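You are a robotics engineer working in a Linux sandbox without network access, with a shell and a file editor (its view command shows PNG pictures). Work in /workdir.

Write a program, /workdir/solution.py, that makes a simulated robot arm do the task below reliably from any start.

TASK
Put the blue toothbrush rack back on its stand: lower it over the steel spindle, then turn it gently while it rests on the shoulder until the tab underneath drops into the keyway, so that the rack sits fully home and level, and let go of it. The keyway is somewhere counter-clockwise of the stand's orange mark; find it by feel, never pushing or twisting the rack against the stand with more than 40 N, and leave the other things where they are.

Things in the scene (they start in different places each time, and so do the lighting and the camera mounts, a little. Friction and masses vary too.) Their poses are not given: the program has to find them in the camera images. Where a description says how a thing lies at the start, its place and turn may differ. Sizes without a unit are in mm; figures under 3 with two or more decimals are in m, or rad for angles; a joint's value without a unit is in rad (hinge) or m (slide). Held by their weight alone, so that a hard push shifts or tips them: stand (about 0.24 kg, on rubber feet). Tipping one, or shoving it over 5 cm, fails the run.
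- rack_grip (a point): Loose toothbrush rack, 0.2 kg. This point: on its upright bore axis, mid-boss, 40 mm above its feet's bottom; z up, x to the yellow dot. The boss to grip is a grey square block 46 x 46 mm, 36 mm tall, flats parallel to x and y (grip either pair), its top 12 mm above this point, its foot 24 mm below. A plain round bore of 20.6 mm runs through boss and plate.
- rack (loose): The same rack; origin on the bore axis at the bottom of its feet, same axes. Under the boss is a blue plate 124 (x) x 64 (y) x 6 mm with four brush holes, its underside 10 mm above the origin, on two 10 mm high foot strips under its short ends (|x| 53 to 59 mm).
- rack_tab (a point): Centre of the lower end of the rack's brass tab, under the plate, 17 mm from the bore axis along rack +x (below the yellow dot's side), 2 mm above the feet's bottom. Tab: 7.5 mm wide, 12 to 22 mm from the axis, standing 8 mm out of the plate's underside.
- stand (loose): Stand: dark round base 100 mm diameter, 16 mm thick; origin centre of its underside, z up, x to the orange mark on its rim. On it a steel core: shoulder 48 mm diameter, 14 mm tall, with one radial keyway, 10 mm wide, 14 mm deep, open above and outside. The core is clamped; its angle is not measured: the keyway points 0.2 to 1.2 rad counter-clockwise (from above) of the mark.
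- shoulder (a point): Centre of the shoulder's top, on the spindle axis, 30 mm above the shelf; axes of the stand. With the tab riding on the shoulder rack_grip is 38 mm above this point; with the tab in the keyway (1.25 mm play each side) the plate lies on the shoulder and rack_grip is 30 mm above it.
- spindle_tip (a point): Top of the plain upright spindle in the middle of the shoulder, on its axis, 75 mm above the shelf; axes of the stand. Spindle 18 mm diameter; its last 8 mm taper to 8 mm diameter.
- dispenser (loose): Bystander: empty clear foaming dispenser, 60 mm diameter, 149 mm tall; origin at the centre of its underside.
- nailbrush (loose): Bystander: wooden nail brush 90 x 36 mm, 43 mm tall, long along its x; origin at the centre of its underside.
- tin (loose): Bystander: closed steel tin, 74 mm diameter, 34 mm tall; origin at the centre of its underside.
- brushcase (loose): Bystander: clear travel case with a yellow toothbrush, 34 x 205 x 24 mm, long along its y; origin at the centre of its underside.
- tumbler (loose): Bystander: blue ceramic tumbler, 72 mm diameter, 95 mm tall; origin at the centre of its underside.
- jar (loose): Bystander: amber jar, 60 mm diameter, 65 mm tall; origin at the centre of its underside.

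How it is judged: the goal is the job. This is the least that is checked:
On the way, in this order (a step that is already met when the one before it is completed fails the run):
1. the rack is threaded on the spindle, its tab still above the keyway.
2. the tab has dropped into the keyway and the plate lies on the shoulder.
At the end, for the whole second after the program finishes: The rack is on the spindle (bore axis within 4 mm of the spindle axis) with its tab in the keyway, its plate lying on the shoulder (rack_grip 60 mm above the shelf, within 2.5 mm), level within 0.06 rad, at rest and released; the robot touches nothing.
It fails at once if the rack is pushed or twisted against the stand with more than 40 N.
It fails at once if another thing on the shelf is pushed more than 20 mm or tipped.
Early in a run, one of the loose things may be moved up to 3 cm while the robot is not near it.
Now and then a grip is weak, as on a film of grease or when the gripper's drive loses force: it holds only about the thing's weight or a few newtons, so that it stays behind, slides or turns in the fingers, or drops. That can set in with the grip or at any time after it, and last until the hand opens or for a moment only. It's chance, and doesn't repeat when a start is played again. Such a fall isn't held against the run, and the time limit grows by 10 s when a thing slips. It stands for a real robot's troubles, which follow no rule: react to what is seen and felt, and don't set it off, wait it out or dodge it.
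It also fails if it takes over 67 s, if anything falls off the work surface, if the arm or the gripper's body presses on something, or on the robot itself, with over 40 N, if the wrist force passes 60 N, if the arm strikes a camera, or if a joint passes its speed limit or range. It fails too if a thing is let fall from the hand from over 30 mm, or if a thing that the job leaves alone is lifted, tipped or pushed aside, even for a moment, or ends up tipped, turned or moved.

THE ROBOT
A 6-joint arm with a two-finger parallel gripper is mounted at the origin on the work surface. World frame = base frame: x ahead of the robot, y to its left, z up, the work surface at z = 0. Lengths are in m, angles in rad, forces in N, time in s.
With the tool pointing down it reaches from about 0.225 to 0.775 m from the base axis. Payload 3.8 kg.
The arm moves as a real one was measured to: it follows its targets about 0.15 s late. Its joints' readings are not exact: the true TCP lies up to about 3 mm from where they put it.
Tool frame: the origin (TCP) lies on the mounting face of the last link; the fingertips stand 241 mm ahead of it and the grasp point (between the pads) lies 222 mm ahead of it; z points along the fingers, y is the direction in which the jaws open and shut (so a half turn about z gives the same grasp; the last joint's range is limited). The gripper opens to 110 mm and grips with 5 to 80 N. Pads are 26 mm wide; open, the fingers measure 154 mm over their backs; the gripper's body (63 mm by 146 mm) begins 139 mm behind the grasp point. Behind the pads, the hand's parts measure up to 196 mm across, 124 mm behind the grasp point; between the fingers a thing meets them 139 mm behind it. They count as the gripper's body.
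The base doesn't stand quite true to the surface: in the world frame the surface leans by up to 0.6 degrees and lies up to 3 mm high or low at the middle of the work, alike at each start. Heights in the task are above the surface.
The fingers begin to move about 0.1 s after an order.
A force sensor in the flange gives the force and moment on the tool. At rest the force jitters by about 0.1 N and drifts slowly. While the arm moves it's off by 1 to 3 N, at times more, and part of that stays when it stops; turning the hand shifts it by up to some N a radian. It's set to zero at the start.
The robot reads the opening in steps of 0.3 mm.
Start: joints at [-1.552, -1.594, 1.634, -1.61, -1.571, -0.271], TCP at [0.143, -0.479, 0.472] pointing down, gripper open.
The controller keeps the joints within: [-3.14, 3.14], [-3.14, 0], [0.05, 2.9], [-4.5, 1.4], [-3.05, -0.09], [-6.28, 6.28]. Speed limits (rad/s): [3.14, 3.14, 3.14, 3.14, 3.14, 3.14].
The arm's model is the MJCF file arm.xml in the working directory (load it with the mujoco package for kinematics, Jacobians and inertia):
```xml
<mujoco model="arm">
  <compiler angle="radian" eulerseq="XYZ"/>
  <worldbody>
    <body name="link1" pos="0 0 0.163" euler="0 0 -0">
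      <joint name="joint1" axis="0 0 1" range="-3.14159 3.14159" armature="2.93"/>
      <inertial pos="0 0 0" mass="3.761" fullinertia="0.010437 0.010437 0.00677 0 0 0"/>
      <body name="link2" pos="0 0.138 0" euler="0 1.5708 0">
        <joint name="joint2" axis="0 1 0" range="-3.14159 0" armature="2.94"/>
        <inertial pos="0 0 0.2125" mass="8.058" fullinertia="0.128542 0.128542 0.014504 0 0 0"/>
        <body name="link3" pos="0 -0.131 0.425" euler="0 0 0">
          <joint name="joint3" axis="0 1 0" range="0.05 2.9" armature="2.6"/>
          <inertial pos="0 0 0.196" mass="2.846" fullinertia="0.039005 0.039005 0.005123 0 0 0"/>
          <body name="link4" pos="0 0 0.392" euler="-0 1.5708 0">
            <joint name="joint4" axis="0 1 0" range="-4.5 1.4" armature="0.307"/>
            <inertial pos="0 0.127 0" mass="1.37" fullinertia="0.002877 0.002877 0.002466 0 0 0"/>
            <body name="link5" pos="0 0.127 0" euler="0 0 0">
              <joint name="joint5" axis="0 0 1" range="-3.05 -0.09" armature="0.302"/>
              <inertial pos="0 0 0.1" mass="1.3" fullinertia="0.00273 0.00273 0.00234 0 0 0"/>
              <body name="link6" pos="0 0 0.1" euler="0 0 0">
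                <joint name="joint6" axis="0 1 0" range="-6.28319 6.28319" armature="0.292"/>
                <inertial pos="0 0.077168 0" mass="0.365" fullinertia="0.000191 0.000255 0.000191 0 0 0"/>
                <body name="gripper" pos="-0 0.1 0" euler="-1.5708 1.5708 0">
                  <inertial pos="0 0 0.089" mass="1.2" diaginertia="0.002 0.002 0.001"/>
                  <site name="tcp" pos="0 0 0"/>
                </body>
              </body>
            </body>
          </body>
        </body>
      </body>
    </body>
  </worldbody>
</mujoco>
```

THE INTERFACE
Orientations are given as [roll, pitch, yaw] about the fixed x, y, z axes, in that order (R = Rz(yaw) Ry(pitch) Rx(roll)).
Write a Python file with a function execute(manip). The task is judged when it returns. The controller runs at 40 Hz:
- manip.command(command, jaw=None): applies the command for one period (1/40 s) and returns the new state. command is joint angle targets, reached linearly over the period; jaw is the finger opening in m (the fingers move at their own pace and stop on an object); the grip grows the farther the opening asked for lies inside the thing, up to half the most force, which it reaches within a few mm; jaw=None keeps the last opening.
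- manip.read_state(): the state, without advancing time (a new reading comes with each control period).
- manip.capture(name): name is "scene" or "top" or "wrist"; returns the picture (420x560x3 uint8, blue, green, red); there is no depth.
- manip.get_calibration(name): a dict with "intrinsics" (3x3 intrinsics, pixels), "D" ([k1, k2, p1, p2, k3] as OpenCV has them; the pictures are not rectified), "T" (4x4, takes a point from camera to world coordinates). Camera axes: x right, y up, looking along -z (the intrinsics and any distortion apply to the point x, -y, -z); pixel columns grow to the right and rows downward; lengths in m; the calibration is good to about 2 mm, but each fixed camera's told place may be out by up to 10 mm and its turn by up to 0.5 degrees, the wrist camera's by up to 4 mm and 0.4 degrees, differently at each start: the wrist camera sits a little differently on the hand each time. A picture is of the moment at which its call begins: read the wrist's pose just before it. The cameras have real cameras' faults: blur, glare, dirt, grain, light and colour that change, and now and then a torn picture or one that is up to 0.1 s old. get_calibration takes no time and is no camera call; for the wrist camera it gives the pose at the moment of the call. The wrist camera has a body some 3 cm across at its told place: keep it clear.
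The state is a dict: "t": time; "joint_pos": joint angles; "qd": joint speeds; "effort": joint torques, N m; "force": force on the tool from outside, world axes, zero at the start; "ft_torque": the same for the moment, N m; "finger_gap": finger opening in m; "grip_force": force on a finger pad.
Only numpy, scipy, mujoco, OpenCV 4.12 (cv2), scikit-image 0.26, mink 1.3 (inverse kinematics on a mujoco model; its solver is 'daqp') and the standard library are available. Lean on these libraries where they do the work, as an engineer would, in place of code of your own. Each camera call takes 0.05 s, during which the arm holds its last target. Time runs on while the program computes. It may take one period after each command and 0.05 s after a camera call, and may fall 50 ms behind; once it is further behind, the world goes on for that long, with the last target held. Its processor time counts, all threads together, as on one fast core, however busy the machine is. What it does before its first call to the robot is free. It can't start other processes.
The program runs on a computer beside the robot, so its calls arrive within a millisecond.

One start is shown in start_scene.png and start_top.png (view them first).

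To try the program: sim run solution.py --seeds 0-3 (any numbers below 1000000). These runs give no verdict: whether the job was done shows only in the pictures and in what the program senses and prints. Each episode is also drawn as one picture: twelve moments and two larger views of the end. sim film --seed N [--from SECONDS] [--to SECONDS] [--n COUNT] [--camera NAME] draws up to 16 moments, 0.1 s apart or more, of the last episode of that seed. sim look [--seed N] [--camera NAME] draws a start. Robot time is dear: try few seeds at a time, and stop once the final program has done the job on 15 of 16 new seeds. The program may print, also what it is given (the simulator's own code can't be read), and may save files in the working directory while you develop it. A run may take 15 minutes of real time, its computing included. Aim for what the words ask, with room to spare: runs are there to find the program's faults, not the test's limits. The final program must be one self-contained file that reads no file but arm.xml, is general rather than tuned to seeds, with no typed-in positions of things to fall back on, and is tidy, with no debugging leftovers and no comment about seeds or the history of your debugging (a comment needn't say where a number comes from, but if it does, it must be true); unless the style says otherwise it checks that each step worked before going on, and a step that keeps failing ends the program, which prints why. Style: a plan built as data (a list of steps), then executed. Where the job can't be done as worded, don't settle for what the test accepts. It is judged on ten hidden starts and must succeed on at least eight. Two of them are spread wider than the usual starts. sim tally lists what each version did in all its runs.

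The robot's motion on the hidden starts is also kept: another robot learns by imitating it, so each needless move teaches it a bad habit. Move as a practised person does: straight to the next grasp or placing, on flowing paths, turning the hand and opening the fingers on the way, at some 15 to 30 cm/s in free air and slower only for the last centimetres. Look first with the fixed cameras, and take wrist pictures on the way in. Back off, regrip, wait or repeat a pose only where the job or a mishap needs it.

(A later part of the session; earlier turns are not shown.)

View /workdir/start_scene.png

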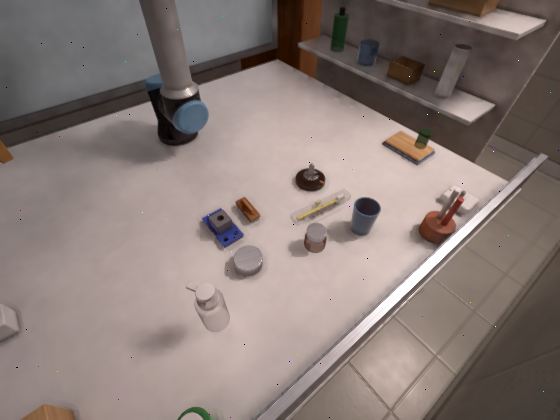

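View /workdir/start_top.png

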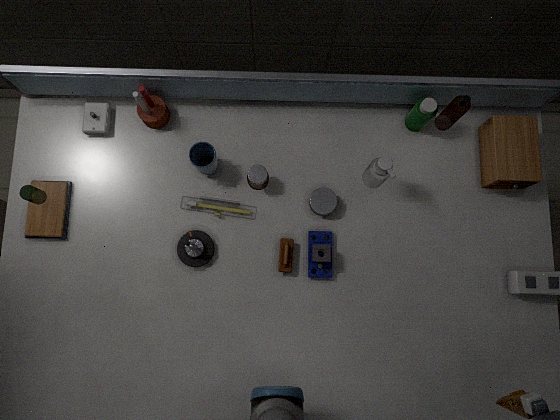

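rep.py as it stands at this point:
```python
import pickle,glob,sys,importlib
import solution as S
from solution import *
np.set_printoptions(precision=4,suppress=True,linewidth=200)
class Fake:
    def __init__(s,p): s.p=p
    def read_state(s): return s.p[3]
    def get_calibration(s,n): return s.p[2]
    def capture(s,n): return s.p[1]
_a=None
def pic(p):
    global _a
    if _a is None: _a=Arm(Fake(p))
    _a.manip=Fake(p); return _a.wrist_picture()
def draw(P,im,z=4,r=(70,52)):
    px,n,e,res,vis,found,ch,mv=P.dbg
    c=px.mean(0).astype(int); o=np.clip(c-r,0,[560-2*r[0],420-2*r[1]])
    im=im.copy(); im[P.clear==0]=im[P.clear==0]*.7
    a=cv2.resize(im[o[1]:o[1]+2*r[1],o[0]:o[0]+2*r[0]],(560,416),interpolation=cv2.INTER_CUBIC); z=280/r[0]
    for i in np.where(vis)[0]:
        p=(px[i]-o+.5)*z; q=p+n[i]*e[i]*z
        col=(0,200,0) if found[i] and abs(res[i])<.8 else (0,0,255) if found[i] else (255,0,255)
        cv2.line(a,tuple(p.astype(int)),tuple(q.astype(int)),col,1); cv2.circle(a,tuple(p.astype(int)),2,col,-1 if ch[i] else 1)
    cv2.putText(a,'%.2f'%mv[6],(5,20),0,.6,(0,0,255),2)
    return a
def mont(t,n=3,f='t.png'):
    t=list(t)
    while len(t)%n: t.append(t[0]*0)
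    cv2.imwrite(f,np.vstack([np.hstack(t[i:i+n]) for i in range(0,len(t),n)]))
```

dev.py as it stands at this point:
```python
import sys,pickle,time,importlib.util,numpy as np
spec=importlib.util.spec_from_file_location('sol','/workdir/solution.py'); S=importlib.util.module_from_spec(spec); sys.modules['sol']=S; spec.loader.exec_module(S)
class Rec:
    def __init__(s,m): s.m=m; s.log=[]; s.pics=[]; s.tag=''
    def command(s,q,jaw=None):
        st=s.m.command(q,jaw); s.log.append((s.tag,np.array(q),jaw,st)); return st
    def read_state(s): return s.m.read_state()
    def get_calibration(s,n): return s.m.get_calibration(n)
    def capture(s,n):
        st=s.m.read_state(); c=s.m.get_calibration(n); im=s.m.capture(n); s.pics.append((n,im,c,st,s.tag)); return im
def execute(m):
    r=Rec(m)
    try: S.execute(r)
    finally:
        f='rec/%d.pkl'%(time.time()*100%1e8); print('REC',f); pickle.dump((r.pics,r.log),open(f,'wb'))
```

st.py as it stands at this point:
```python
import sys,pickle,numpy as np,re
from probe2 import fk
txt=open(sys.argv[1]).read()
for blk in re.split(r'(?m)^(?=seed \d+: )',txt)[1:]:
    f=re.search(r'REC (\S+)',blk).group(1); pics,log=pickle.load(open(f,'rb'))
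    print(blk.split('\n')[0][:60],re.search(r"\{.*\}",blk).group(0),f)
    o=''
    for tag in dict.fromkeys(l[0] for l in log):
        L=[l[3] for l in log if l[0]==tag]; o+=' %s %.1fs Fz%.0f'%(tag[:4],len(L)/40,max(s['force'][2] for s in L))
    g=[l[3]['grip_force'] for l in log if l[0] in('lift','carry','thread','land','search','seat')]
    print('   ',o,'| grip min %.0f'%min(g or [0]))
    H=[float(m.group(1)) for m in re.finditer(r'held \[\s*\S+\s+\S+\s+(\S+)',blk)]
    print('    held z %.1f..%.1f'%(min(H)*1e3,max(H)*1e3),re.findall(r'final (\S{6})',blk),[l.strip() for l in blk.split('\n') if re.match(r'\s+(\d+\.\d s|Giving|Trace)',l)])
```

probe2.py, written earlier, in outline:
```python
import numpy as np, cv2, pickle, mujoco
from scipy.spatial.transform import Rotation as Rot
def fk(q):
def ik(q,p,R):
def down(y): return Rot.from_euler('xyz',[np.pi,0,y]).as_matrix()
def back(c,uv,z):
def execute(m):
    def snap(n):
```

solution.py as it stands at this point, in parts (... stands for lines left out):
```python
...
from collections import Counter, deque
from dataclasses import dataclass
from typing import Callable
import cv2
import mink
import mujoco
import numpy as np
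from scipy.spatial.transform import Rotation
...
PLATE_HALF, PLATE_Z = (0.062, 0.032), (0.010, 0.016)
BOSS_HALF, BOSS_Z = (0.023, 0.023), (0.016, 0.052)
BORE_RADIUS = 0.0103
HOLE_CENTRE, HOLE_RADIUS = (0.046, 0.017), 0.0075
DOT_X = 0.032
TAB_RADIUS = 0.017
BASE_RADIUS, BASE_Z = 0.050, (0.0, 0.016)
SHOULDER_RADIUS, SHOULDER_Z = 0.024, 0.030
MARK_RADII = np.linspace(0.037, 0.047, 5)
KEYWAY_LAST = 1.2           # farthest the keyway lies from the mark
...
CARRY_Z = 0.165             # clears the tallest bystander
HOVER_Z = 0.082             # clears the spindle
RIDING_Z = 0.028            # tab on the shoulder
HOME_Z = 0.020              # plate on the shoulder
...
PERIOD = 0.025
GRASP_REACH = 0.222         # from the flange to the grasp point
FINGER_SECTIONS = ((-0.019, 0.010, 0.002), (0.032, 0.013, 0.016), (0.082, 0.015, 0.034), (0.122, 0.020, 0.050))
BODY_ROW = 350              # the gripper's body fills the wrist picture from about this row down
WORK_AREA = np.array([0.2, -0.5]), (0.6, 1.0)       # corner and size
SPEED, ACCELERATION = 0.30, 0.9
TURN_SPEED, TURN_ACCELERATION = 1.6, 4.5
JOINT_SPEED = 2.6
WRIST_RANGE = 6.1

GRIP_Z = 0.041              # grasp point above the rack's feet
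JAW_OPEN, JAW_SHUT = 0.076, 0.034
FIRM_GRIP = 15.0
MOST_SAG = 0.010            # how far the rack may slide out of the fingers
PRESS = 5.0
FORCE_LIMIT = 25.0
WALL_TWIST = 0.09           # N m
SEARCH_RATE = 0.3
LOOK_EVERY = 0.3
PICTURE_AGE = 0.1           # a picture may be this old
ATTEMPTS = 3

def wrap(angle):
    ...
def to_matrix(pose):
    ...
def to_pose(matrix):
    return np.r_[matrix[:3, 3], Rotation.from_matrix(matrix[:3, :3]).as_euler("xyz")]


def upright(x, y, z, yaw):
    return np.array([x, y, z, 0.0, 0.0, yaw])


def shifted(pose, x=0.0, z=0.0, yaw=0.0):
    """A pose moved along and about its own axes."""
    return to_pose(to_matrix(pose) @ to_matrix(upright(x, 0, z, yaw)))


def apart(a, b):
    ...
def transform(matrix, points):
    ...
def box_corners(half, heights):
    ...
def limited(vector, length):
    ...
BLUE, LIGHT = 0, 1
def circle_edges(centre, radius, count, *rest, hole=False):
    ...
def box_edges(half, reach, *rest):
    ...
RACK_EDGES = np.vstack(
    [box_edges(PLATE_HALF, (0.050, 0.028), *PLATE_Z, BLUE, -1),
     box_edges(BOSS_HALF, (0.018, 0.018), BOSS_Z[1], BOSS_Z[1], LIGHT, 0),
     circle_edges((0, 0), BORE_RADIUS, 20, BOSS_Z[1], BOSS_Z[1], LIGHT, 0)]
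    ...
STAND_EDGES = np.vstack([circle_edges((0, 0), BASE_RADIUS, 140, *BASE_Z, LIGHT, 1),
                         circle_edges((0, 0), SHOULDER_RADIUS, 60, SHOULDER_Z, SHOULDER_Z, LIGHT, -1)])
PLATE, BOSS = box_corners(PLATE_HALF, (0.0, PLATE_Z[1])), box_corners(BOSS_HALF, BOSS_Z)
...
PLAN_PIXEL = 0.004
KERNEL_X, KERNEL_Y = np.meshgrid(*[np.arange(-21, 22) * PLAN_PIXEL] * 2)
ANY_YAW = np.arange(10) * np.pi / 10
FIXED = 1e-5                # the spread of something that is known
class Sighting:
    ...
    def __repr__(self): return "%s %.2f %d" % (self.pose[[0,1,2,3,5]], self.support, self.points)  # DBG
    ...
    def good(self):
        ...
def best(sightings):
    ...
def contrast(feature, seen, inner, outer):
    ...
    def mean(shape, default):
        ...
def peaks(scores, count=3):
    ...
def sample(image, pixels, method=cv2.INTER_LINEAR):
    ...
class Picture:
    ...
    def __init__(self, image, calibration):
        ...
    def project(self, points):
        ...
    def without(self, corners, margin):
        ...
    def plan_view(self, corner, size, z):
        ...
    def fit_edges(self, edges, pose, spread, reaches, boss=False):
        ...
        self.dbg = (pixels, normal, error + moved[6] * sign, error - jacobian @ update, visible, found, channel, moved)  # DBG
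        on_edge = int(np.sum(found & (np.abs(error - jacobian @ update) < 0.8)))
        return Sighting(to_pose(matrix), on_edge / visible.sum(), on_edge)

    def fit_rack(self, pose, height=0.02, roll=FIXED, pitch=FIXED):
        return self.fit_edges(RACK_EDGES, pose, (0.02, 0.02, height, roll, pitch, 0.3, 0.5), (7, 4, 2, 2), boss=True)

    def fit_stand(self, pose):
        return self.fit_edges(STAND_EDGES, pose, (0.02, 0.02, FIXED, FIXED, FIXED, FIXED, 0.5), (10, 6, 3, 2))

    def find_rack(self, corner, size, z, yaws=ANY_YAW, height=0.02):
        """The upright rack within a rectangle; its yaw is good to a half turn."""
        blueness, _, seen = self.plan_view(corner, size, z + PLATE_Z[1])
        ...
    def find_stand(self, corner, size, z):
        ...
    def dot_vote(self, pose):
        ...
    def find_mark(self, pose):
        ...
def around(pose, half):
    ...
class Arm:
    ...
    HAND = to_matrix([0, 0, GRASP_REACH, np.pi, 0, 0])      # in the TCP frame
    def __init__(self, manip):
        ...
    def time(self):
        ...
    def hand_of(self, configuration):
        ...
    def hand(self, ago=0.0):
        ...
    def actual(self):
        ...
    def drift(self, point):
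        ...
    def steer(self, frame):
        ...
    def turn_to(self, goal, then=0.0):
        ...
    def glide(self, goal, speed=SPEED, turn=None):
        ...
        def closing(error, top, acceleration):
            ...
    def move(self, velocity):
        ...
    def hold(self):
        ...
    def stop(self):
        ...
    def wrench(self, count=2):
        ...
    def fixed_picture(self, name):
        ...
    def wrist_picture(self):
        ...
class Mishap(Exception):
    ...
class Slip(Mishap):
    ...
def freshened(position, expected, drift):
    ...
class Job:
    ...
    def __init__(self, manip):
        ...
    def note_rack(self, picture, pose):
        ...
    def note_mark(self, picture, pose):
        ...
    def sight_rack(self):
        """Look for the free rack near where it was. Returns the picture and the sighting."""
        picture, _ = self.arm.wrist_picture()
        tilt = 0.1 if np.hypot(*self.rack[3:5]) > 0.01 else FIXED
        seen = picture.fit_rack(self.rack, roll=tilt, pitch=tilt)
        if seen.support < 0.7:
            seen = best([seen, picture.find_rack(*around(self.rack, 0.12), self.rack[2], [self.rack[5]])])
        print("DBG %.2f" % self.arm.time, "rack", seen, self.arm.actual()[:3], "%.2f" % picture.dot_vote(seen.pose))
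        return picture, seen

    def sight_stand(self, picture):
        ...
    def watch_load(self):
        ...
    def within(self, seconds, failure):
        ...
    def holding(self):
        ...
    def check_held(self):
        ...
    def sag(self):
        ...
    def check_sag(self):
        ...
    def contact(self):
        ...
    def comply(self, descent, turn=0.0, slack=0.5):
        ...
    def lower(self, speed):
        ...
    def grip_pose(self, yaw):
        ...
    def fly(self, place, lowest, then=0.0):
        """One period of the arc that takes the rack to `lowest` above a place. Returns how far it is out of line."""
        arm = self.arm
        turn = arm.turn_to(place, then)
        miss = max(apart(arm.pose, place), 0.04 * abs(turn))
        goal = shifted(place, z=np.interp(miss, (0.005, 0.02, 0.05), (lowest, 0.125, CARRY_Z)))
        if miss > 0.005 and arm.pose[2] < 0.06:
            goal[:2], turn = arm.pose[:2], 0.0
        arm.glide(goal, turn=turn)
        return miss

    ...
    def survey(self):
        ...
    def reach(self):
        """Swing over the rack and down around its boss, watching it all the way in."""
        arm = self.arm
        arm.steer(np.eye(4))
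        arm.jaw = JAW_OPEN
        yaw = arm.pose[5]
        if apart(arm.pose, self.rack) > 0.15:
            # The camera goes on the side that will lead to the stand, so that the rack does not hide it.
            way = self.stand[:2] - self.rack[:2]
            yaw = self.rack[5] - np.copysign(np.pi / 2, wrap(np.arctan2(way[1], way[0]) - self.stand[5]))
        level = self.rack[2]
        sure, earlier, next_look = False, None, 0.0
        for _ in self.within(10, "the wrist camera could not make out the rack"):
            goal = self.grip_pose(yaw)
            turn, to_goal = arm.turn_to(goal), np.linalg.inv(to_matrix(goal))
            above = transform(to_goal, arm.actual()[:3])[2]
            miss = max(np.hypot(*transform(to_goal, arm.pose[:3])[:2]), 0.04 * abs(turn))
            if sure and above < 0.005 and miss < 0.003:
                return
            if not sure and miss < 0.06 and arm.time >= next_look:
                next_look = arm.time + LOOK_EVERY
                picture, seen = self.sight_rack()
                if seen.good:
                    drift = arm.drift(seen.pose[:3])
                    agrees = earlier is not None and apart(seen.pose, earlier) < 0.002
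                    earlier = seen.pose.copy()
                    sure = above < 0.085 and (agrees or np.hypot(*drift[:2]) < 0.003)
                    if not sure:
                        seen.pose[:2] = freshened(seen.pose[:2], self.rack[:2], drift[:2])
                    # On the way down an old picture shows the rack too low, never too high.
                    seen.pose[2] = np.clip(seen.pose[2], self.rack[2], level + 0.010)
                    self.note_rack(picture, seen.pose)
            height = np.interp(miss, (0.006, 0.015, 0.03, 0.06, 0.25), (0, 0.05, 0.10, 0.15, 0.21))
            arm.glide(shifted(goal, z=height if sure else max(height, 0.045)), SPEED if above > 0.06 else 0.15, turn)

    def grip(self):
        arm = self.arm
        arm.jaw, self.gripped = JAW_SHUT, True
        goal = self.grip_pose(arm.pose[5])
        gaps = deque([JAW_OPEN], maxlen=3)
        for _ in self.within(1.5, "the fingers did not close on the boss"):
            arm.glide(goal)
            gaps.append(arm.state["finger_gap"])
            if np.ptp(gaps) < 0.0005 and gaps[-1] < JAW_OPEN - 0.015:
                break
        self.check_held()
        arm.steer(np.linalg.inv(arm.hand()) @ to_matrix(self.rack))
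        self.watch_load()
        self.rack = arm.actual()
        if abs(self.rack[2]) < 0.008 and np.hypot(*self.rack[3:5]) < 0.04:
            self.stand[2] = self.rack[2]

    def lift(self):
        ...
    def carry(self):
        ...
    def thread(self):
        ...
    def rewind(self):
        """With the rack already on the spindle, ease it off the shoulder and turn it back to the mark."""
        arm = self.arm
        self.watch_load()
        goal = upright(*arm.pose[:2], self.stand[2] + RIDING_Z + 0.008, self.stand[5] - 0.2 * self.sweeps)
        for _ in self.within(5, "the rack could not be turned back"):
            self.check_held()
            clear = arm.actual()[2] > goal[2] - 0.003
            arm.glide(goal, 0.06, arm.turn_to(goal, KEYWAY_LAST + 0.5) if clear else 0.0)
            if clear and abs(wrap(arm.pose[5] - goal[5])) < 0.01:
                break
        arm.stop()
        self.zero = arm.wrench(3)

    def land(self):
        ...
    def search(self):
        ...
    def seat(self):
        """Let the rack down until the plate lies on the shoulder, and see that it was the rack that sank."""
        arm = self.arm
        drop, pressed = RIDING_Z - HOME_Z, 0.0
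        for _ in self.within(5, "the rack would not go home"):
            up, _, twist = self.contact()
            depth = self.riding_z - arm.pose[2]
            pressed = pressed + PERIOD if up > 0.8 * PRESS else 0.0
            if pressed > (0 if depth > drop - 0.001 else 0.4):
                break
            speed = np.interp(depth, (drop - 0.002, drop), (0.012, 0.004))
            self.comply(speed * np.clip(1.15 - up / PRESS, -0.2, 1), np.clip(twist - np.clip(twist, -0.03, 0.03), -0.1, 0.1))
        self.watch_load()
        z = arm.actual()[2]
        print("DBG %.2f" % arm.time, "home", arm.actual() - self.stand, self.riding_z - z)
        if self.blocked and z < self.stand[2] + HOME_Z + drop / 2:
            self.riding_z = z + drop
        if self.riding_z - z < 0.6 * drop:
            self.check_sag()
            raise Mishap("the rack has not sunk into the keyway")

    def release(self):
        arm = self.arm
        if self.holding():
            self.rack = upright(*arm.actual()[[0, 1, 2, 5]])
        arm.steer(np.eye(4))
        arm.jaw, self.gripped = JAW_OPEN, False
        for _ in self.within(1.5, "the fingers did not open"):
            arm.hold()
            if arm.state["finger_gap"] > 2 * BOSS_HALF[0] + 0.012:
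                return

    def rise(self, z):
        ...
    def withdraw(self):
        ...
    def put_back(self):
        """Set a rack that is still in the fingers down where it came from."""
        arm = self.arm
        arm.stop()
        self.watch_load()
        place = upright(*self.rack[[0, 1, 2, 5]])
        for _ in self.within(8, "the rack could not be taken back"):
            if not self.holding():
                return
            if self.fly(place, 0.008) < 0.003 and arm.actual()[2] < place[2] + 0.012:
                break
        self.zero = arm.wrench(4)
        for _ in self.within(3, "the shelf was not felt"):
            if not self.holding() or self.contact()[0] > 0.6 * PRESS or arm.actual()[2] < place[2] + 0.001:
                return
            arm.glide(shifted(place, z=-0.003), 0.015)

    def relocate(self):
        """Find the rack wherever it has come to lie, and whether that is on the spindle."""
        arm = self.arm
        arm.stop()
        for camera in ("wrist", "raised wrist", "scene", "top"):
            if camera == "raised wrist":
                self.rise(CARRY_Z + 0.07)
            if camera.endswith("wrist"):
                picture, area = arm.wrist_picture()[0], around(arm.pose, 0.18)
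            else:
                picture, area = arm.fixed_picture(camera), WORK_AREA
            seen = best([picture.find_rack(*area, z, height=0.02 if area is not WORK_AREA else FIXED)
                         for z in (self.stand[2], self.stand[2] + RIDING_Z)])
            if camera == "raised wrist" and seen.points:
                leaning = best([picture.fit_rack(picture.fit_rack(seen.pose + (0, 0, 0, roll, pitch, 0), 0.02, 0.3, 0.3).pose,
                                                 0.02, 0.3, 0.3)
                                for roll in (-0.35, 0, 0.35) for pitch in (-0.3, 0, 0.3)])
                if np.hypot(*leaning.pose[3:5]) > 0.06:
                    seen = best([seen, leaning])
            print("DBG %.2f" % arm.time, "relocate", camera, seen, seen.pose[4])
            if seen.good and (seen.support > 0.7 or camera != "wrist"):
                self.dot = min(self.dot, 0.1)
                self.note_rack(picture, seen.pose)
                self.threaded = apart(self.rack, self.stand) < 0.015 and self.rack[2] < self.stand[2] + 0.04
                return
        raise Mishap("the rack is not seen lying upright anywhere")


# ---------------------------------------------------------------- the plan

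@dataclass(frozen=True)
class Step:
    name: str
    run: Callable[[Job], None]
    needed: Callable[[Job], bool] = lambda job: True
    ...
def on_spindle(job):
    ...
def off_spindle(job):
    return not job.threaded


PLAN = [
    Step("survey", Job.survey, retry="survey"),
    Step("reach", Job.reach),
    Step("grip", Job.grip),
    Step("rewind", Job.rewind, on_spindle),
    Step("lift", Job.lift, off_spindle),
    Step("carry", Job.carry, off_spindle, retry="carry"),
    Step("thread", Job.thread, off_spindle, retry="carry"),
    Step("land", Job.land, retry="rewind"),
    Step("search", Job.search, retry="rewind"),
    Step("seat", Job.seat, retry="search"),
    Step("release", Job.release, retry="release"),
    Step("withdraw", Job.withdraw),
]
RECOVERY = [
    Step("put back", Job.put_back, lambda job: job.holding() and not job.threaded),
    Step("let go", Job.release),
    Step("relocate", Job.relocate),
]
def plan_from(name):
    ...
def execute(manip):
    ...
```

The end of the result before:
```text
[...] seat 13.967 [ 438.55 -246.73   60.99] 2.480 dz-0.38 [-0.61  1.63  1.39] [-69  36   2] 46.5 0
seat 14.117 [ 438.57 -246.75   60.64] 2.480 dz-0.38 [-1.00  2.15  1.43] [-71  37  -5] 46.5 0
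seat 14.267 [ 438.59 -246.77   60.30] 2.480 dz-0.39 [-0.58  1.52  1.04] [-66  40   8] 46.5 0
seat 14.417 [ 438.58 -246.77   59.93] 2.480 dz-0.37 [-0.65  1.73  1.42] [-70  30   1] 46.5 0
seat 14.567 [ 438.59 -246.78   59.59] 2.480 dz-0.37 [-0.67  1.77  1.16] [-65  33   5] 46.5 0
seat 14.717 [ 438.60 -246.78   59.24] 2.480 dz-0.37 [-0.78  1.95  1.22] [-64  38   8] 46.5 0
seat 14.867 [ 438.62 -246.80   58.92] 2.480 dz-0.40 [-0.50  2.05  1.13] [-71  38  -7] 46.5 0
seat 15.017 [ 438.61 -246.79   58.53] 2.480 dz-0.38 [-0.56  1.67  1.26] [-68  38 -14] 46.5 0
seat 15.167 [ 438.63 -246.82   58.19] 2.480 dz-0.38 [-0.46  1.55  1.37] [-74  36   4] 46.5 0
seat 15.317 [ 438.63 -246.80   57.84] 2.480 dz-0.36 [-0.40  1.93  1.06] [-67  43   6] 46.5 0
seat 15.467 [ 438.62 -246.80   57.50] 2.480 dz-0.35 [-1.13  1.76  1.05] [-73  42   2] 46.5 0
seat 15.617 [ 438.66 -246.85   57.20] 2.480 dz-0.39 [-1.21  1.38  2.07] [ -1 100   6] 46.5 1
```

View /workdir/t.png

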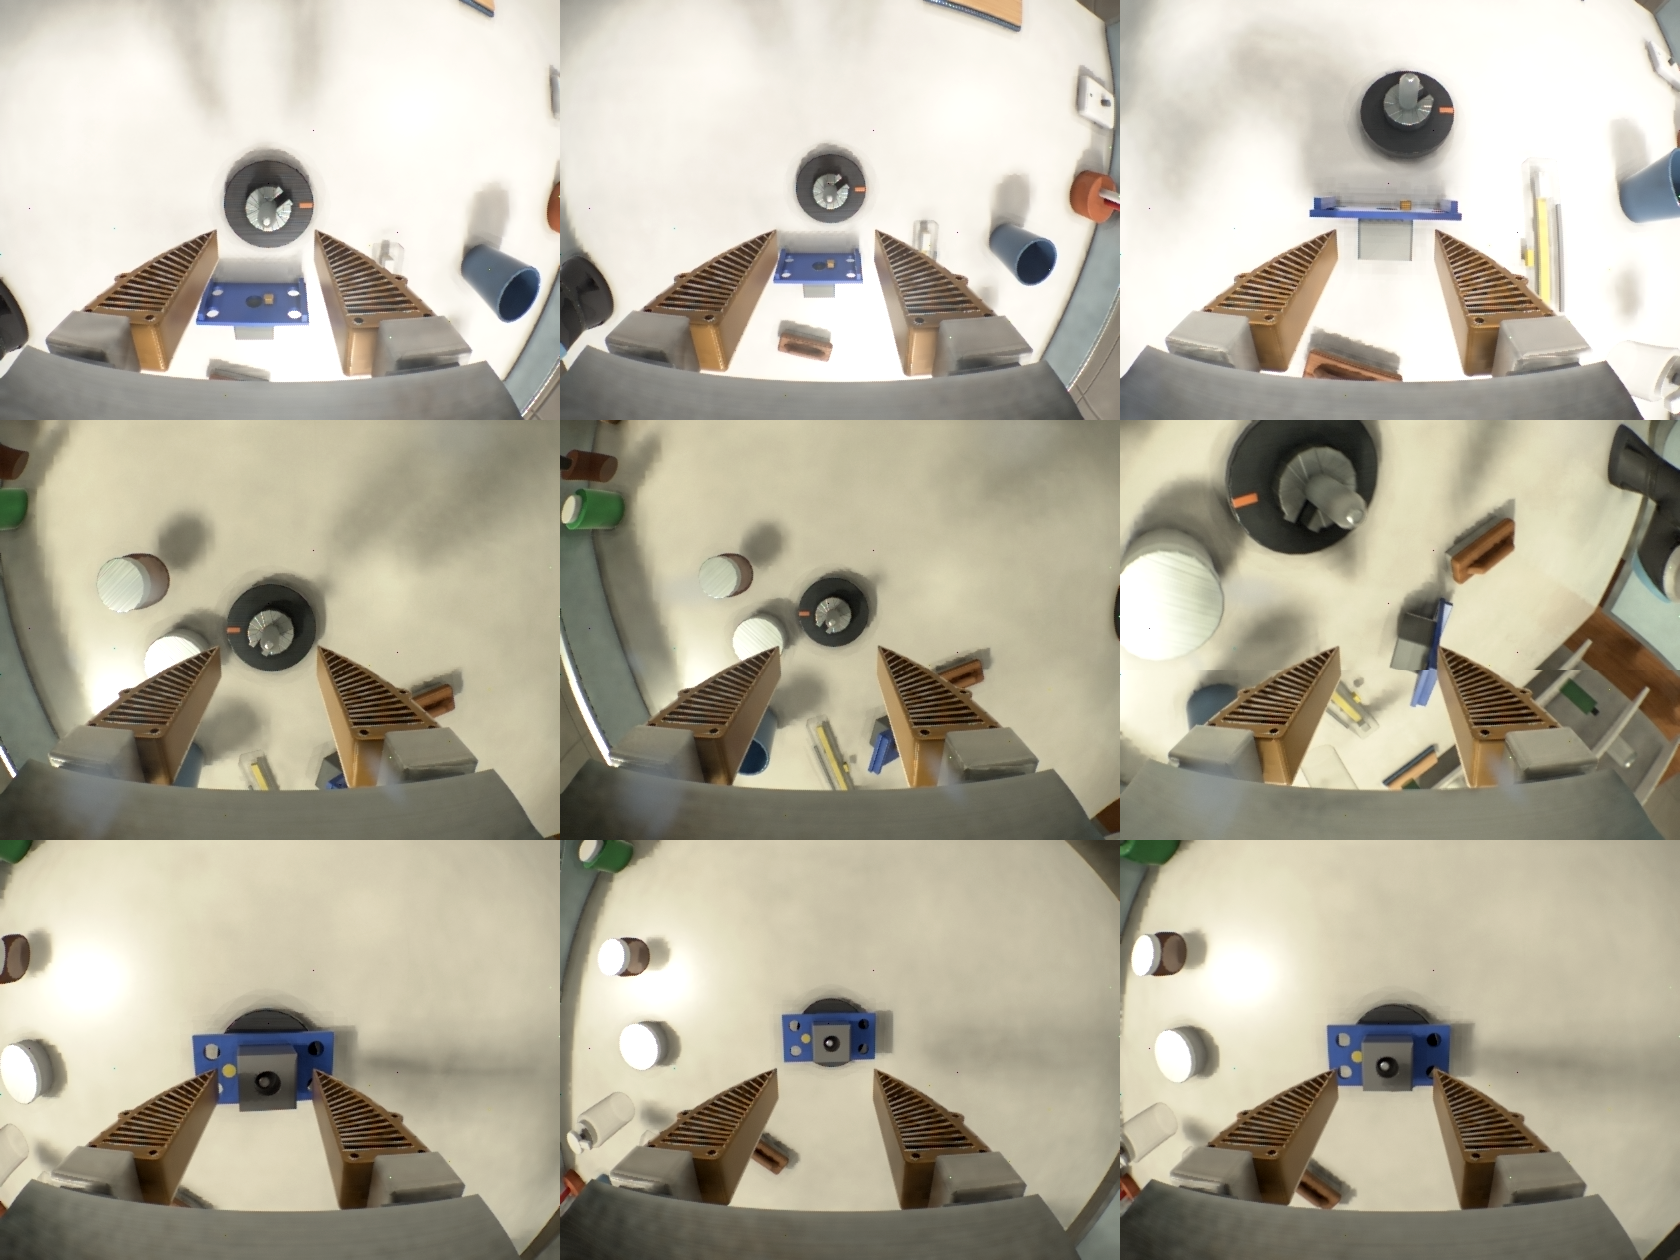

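```bash
cd /workdir; python - <<'E'
s=open('solution.py').read()
def rp(a,b):
    global s
    assert a in s,a
    s=s.replace(a,b)
a=s.index("    def relocate(self):"); b=s.index("# ---------------------------------------------------------------- the plan")
s=s[:a]+'''    def relocate(self):
        """Find the rack wherever it has come to lie, and whether that is on the spindle."""
        arm = self.arm
        arm.stop()
        levels = self.stand[2] + np.array([0.0, RIDING_Z])
        for camera in ("wrist", "scene", "top"):
            if camera == "wrist":
                picture, _ = arm.wrist_picture()
                seen = best([picture.fit_leaning_rack(picture.find_rack(*around(arm.pose, 0.2), z)) for z in levels])
            else:
                picture = arm.fixed_picture(camera)
                seen = best([picture.find_rack(*WORK_AREA, z, height=FIXED) for z in levels])
            print("DBG %.2f" % arm.time, "relocate", camera, seen, seen.pose[4])
            if seen.good and seen.support > 0.7 and lean(seen.pose) < MOST_LEAN and seen.pose[2] > -0.012:
                self.dot = min(self.dot, 0.1)
                self.note_rack(picture, seen.pose)
                self.threaded = apart(self.rack, self.stand) < 0.02 and self.rack[2] > self.stand[2] + 0.012
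                return
        self.rise(CARRY_Z + 0.07)
        raise Mishap("the rack is not seen standing upright anywhere")


'''+s[b:]
rp('''    def fit_stand(self, pose):''','''    def fit_leaning_rack(self, level):
        """A sighting of the rack as level, or one as leaning if that fits better."""
        tries = [self.fit_rack(level.pose + (0, 0, 0, *start, 0), roll=0.3, pitch=0.3)
                 for start in ((0, 0), (-0.3, 0), (0.3, 0), (0, -0.25), (0, 0.25))]
        leaning = self.fit_rack(best(tries).pose, roll=0.3, pitch=0.3)
        return best([level, leaning]) if lean(leaning.pose) > 0.05 else best([level, self.fit_rack(upright(*leaning.pose[[0, 1, 2, 5]]))])

    def fit_stand(self, pose):''')
rp('''        return best([level, leaning]) if lean(leaning.pose) > 0.05 else best([level, self.fit_rack(upright(*leaning.pose[[0, 1, 2, 5]]))])
''','''        return best([level, leaning if lean(leaning.pose) > 0.05 else self.fit_rack(levelled(leaning.pose))])
''')
rp('''def shifted(pose''','''def levelled(pose):
    return upright(*pose[[0, 1, 2, 5]])


def lean(pose):
    return np.hypot(*pose[3:5])


def shifted(pose''')
rp("def shifted(pose, x=0.0, z=0.0, yaw=0.0):","def shifted(pose, z=0.0, yaw=0.0):")
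rp('"""A pose moved along and about its own axes."""','"""A pose moved along and about its own z axis."""')
rp("upright(x, 0, z, yaw)","upright(0, 0, z, yaw)")
rp("np.hypot(*self.rack[3:5])","lean(self.rack)")
rp("upright(*arm.actual()[[0, 1, 2, 5]])","levelled(arm.actual())")
rp("upright(*self.rack[[0, 1, 2, 5]])","levelled(self.rack)")
rp("PRESS = 5.0\n","MOST_LEAN = 0.45            # of a fallen rack that can still be gripped from above\nPRESS = 5.0\n")
rp("if miss > 0.005 and arm.pose[2] < 0.06:","if miss > 0.005 and arm.pose[2] < place[2] + 0.07:")
rp("goal = upright(*arm.pose[:2], self.stand[2] + RIDING_Z + 0.008,","bore = shifted(arm.pose, z=0.03)\n        goal = upright(*bore[:2], self.stand[2] + RIDING_Z + 0.008,")
rp("if pressed > (0 if depth > drop - 0.001 else 0.4):","if pressed > (0 if depth > drop - 0.001 else 0.4) or depth > drop + 0.003:")
rp('''Step("relocate", Job.relocate),''','''Step("relocate", Job.relocate),''')
rp('self.within(10, "the wrist camera could not make out the rack")','self.within(8, "the wrist camera could not make out the rack")')
open('solution.py','w').write(s)
E
cat > t7.py <<'E'
from rep import *
for f in sorted(glob.glob('rec/*.pkl')):
    pics,log=pickle.load(open(f,'rb'))
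    for p in [p for p in pics if p[4]=='relocate'][:4]:
        if p[0]=='wrist':
            P,h=pic(p); s=best([P.fit_leaning_rack(P.find_rack(*around(h[:3,3],.2),z)) for z in (0,.028)])
        else:
            P=Picture(p[1],p[2]); s=best([P.find_rack(*WORK_AREA,z,height=FIXED) for z in (0,.028)])
        print(f,p[0],s,'%.2f'%lean(s.pose))
E
python t7.py; sim run dev.py --seeds 120-123 > o.txt; python st.py o.txt
cat > pl.py <<'E'
import sys,pickle,re,numpy as np,cv2
from probe2 import fk
T=[]
for f in re.findall(r'REC (\S+)',open(sys.argv[1]).read()):
    pics,log=pickle.load(open(f,'rb')); t=np.array([l[3]['t'] for l in log]); F=[fk(l[3]['joint_pos']) for l in log]
    p=np.array([a+R[:,2]*.222 for a,R in F]); y=np.unwrap([np.arctan2(R[1,0],R[0,0]) for a,R in F])
    im=np.full((260,1600,3),255,np.uint8); v=np.diff(p,axis=0)/np.diff(t)[:,None]
    for c,s in (((0,0,0),np.linalg.norm(v,axis=1)*600),((255,0,0),p[1:,2]*600),((0,0,255),np.abs(np.diff(y)/np.diff(t))*100),((0,160,0),np.hypot(v[:,0],v[:,1])*600)):
        cv2.polylines(im,[np.c_[t[1:]*90,250-s].astype(np.int32)],False,c,1,16)
    for q in pics: cv2.circle(im,(int(q[3]['t']*90),255),2,(0,0,0),-1)
    T.append(im)
cv2.imwrite('t.png',np.vstack(T))
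E
python pl.py o.txt
```

View /workdir/t.png

```text
rec/21737742.pkl wrist [ 0.5048  0.1866 -0.0011  0.      0.477 ] 0.89 143 0.00
rec/21743408.pkl wrist [ 0.5307 -0.0973 -0.0049 -0.      0.655 ] 0.92 124 0.00
rec/21750344.pkl wrist [ 0.4474  0.1688 -0.0032  0.     -0.0008] 0.88 140 0.00
rec/21793189.pkl wrist [ 0.4511 -0.2329  0.0243  0.0023  0.4198] 0.85 134 0.10
rec/21793189.pkl wrist [ 0.4515 -0.2325  0.0229 -0.0011  0.4213] 0.92 191 0.10
rec/21793440.pkl wrist [ 0.4359  0.1031 -0.0048  0.      2.8657] 0.88 175 0.00
rec/21795027.pkl wrist [ 0.4712  0.1577 -0.0052  0.0475  0.2723] 0.44 90 0.09
rec/21795027.pkl wrist [0.4666 0.1708 0.0071 0.4302 0.2106] 0.56 114 0.43
rec/21795027.pkl wrist [0.4701 0.1582 0.0232 0.     0.2802] 0.24 37 0.00
rec/21795027.pkl wrist [ 0.4598  0.1726 -0.0059  0.3648 -0.147 ] 0.31 62 0.44
rec/21806237.pkl wrist [ 0.5762  0.1053  0.027  -0.0427 -0.0947] 0.81 139 0.10
rec/21806237.pkl wrist [ 0.576   0.1052  0.025  -0.0363 -0.0918] 0.86 179 0.10
rec/21815559.pkl wrist [ 0.7044 -0.172   0.0283 -0.2169  1.9983] 0.22 41 0.22
rec/21815559.pkl wrist [ 0.7575  0.0219  0.0184 -0.3621  1.0997] 0.46 32 0.50
rec/21815559.pkl scene [ 0.7413  0.0352 -0.      0.      2.5037] 0.29 48 0.00
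rec/21815559.pkl top [0.5518 0.0903 0.     0.     2.7682] 0.48 100 0.00
seed 120: ran (15.98 s, 0.08 s of it while the program compu {'wrist_N': 9.03, 'joint_speed': 0.66} rec/21836090.pkl
     reac 3.5s Fz3 grip 0.3s Fz4 lift 0.2s Fz4 carr 2.1s Fz0 thre 1.7s Fz-1 land 1.1s Fz4 sear 3.1s Fz9 seat 0.7s Fz4 rele 0.2s Fz9 with 0.8s Fz1 | grip min 40
    held z -44.5..-43.2 ['0.0069'] ['14.6 s: the rack sits home on its stand.']
seed 121: ran (14.4 s, 0.07 s of it while the program comput {'wrist_N': 6.36, 'joint_speed': 0.42} rec/21835158.pkl
     reac 3.7s Fz3 grip 0.3s Fz5 lift 0.2s Fz5 carr 2.8s Fz1 thre 1.7s Fz-0 land 0.8s Fz3 sear 0.9s Fz7 seat 0.7s Fz3 rele 0.2s Fz6 with 0.8s Fz2 | grip min 40
    held z -42.5..-41.6 ['0.0074'] ['13.1 s: the rack sits home on its stand.']
seed 122: ran (17.19 s, 0.07 s of it while the program compu {'wrist_N': 6.84, 'joint_speed': 0.64} rec/21836544.pkl
     reac 3.6s Fz3 grip 0.3s Fz3 lift 0.2s Fz4 carr 2.4s Fz1 thre 1.8s Fz1 land 1.0s Fz3 sear 4.0s Fz8 seat 0.7s Fz2 rele 0.2s Fz6 with 0.8s Fz1 | grip min 40
    held z -44.6..-43.8 ['0.0071'] ['15.8 s: the rack sits home on its stand.']
seed 123: ran (16.19 s, 0.07 s of it while the program compu {'wrist_N': 9.14, 'joint_speed': 0.71} rec/21836704.pkl
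     reac 2.6s Fz3 grip 0.3s Fz5 lift 0.2s Fz6 carr 2.1s Fz0 thre 1.7s Fz-1 land 1.5s Fz5 sear 3.8s Fz9 seat 0.7s Fz5 rele 0.2s Fz9 with 0.8s Fz1 | grip min 40
    held z -41.8..-40.7 ['0.0079'] ['14.8 s: the rack sits home on its stand.']
```

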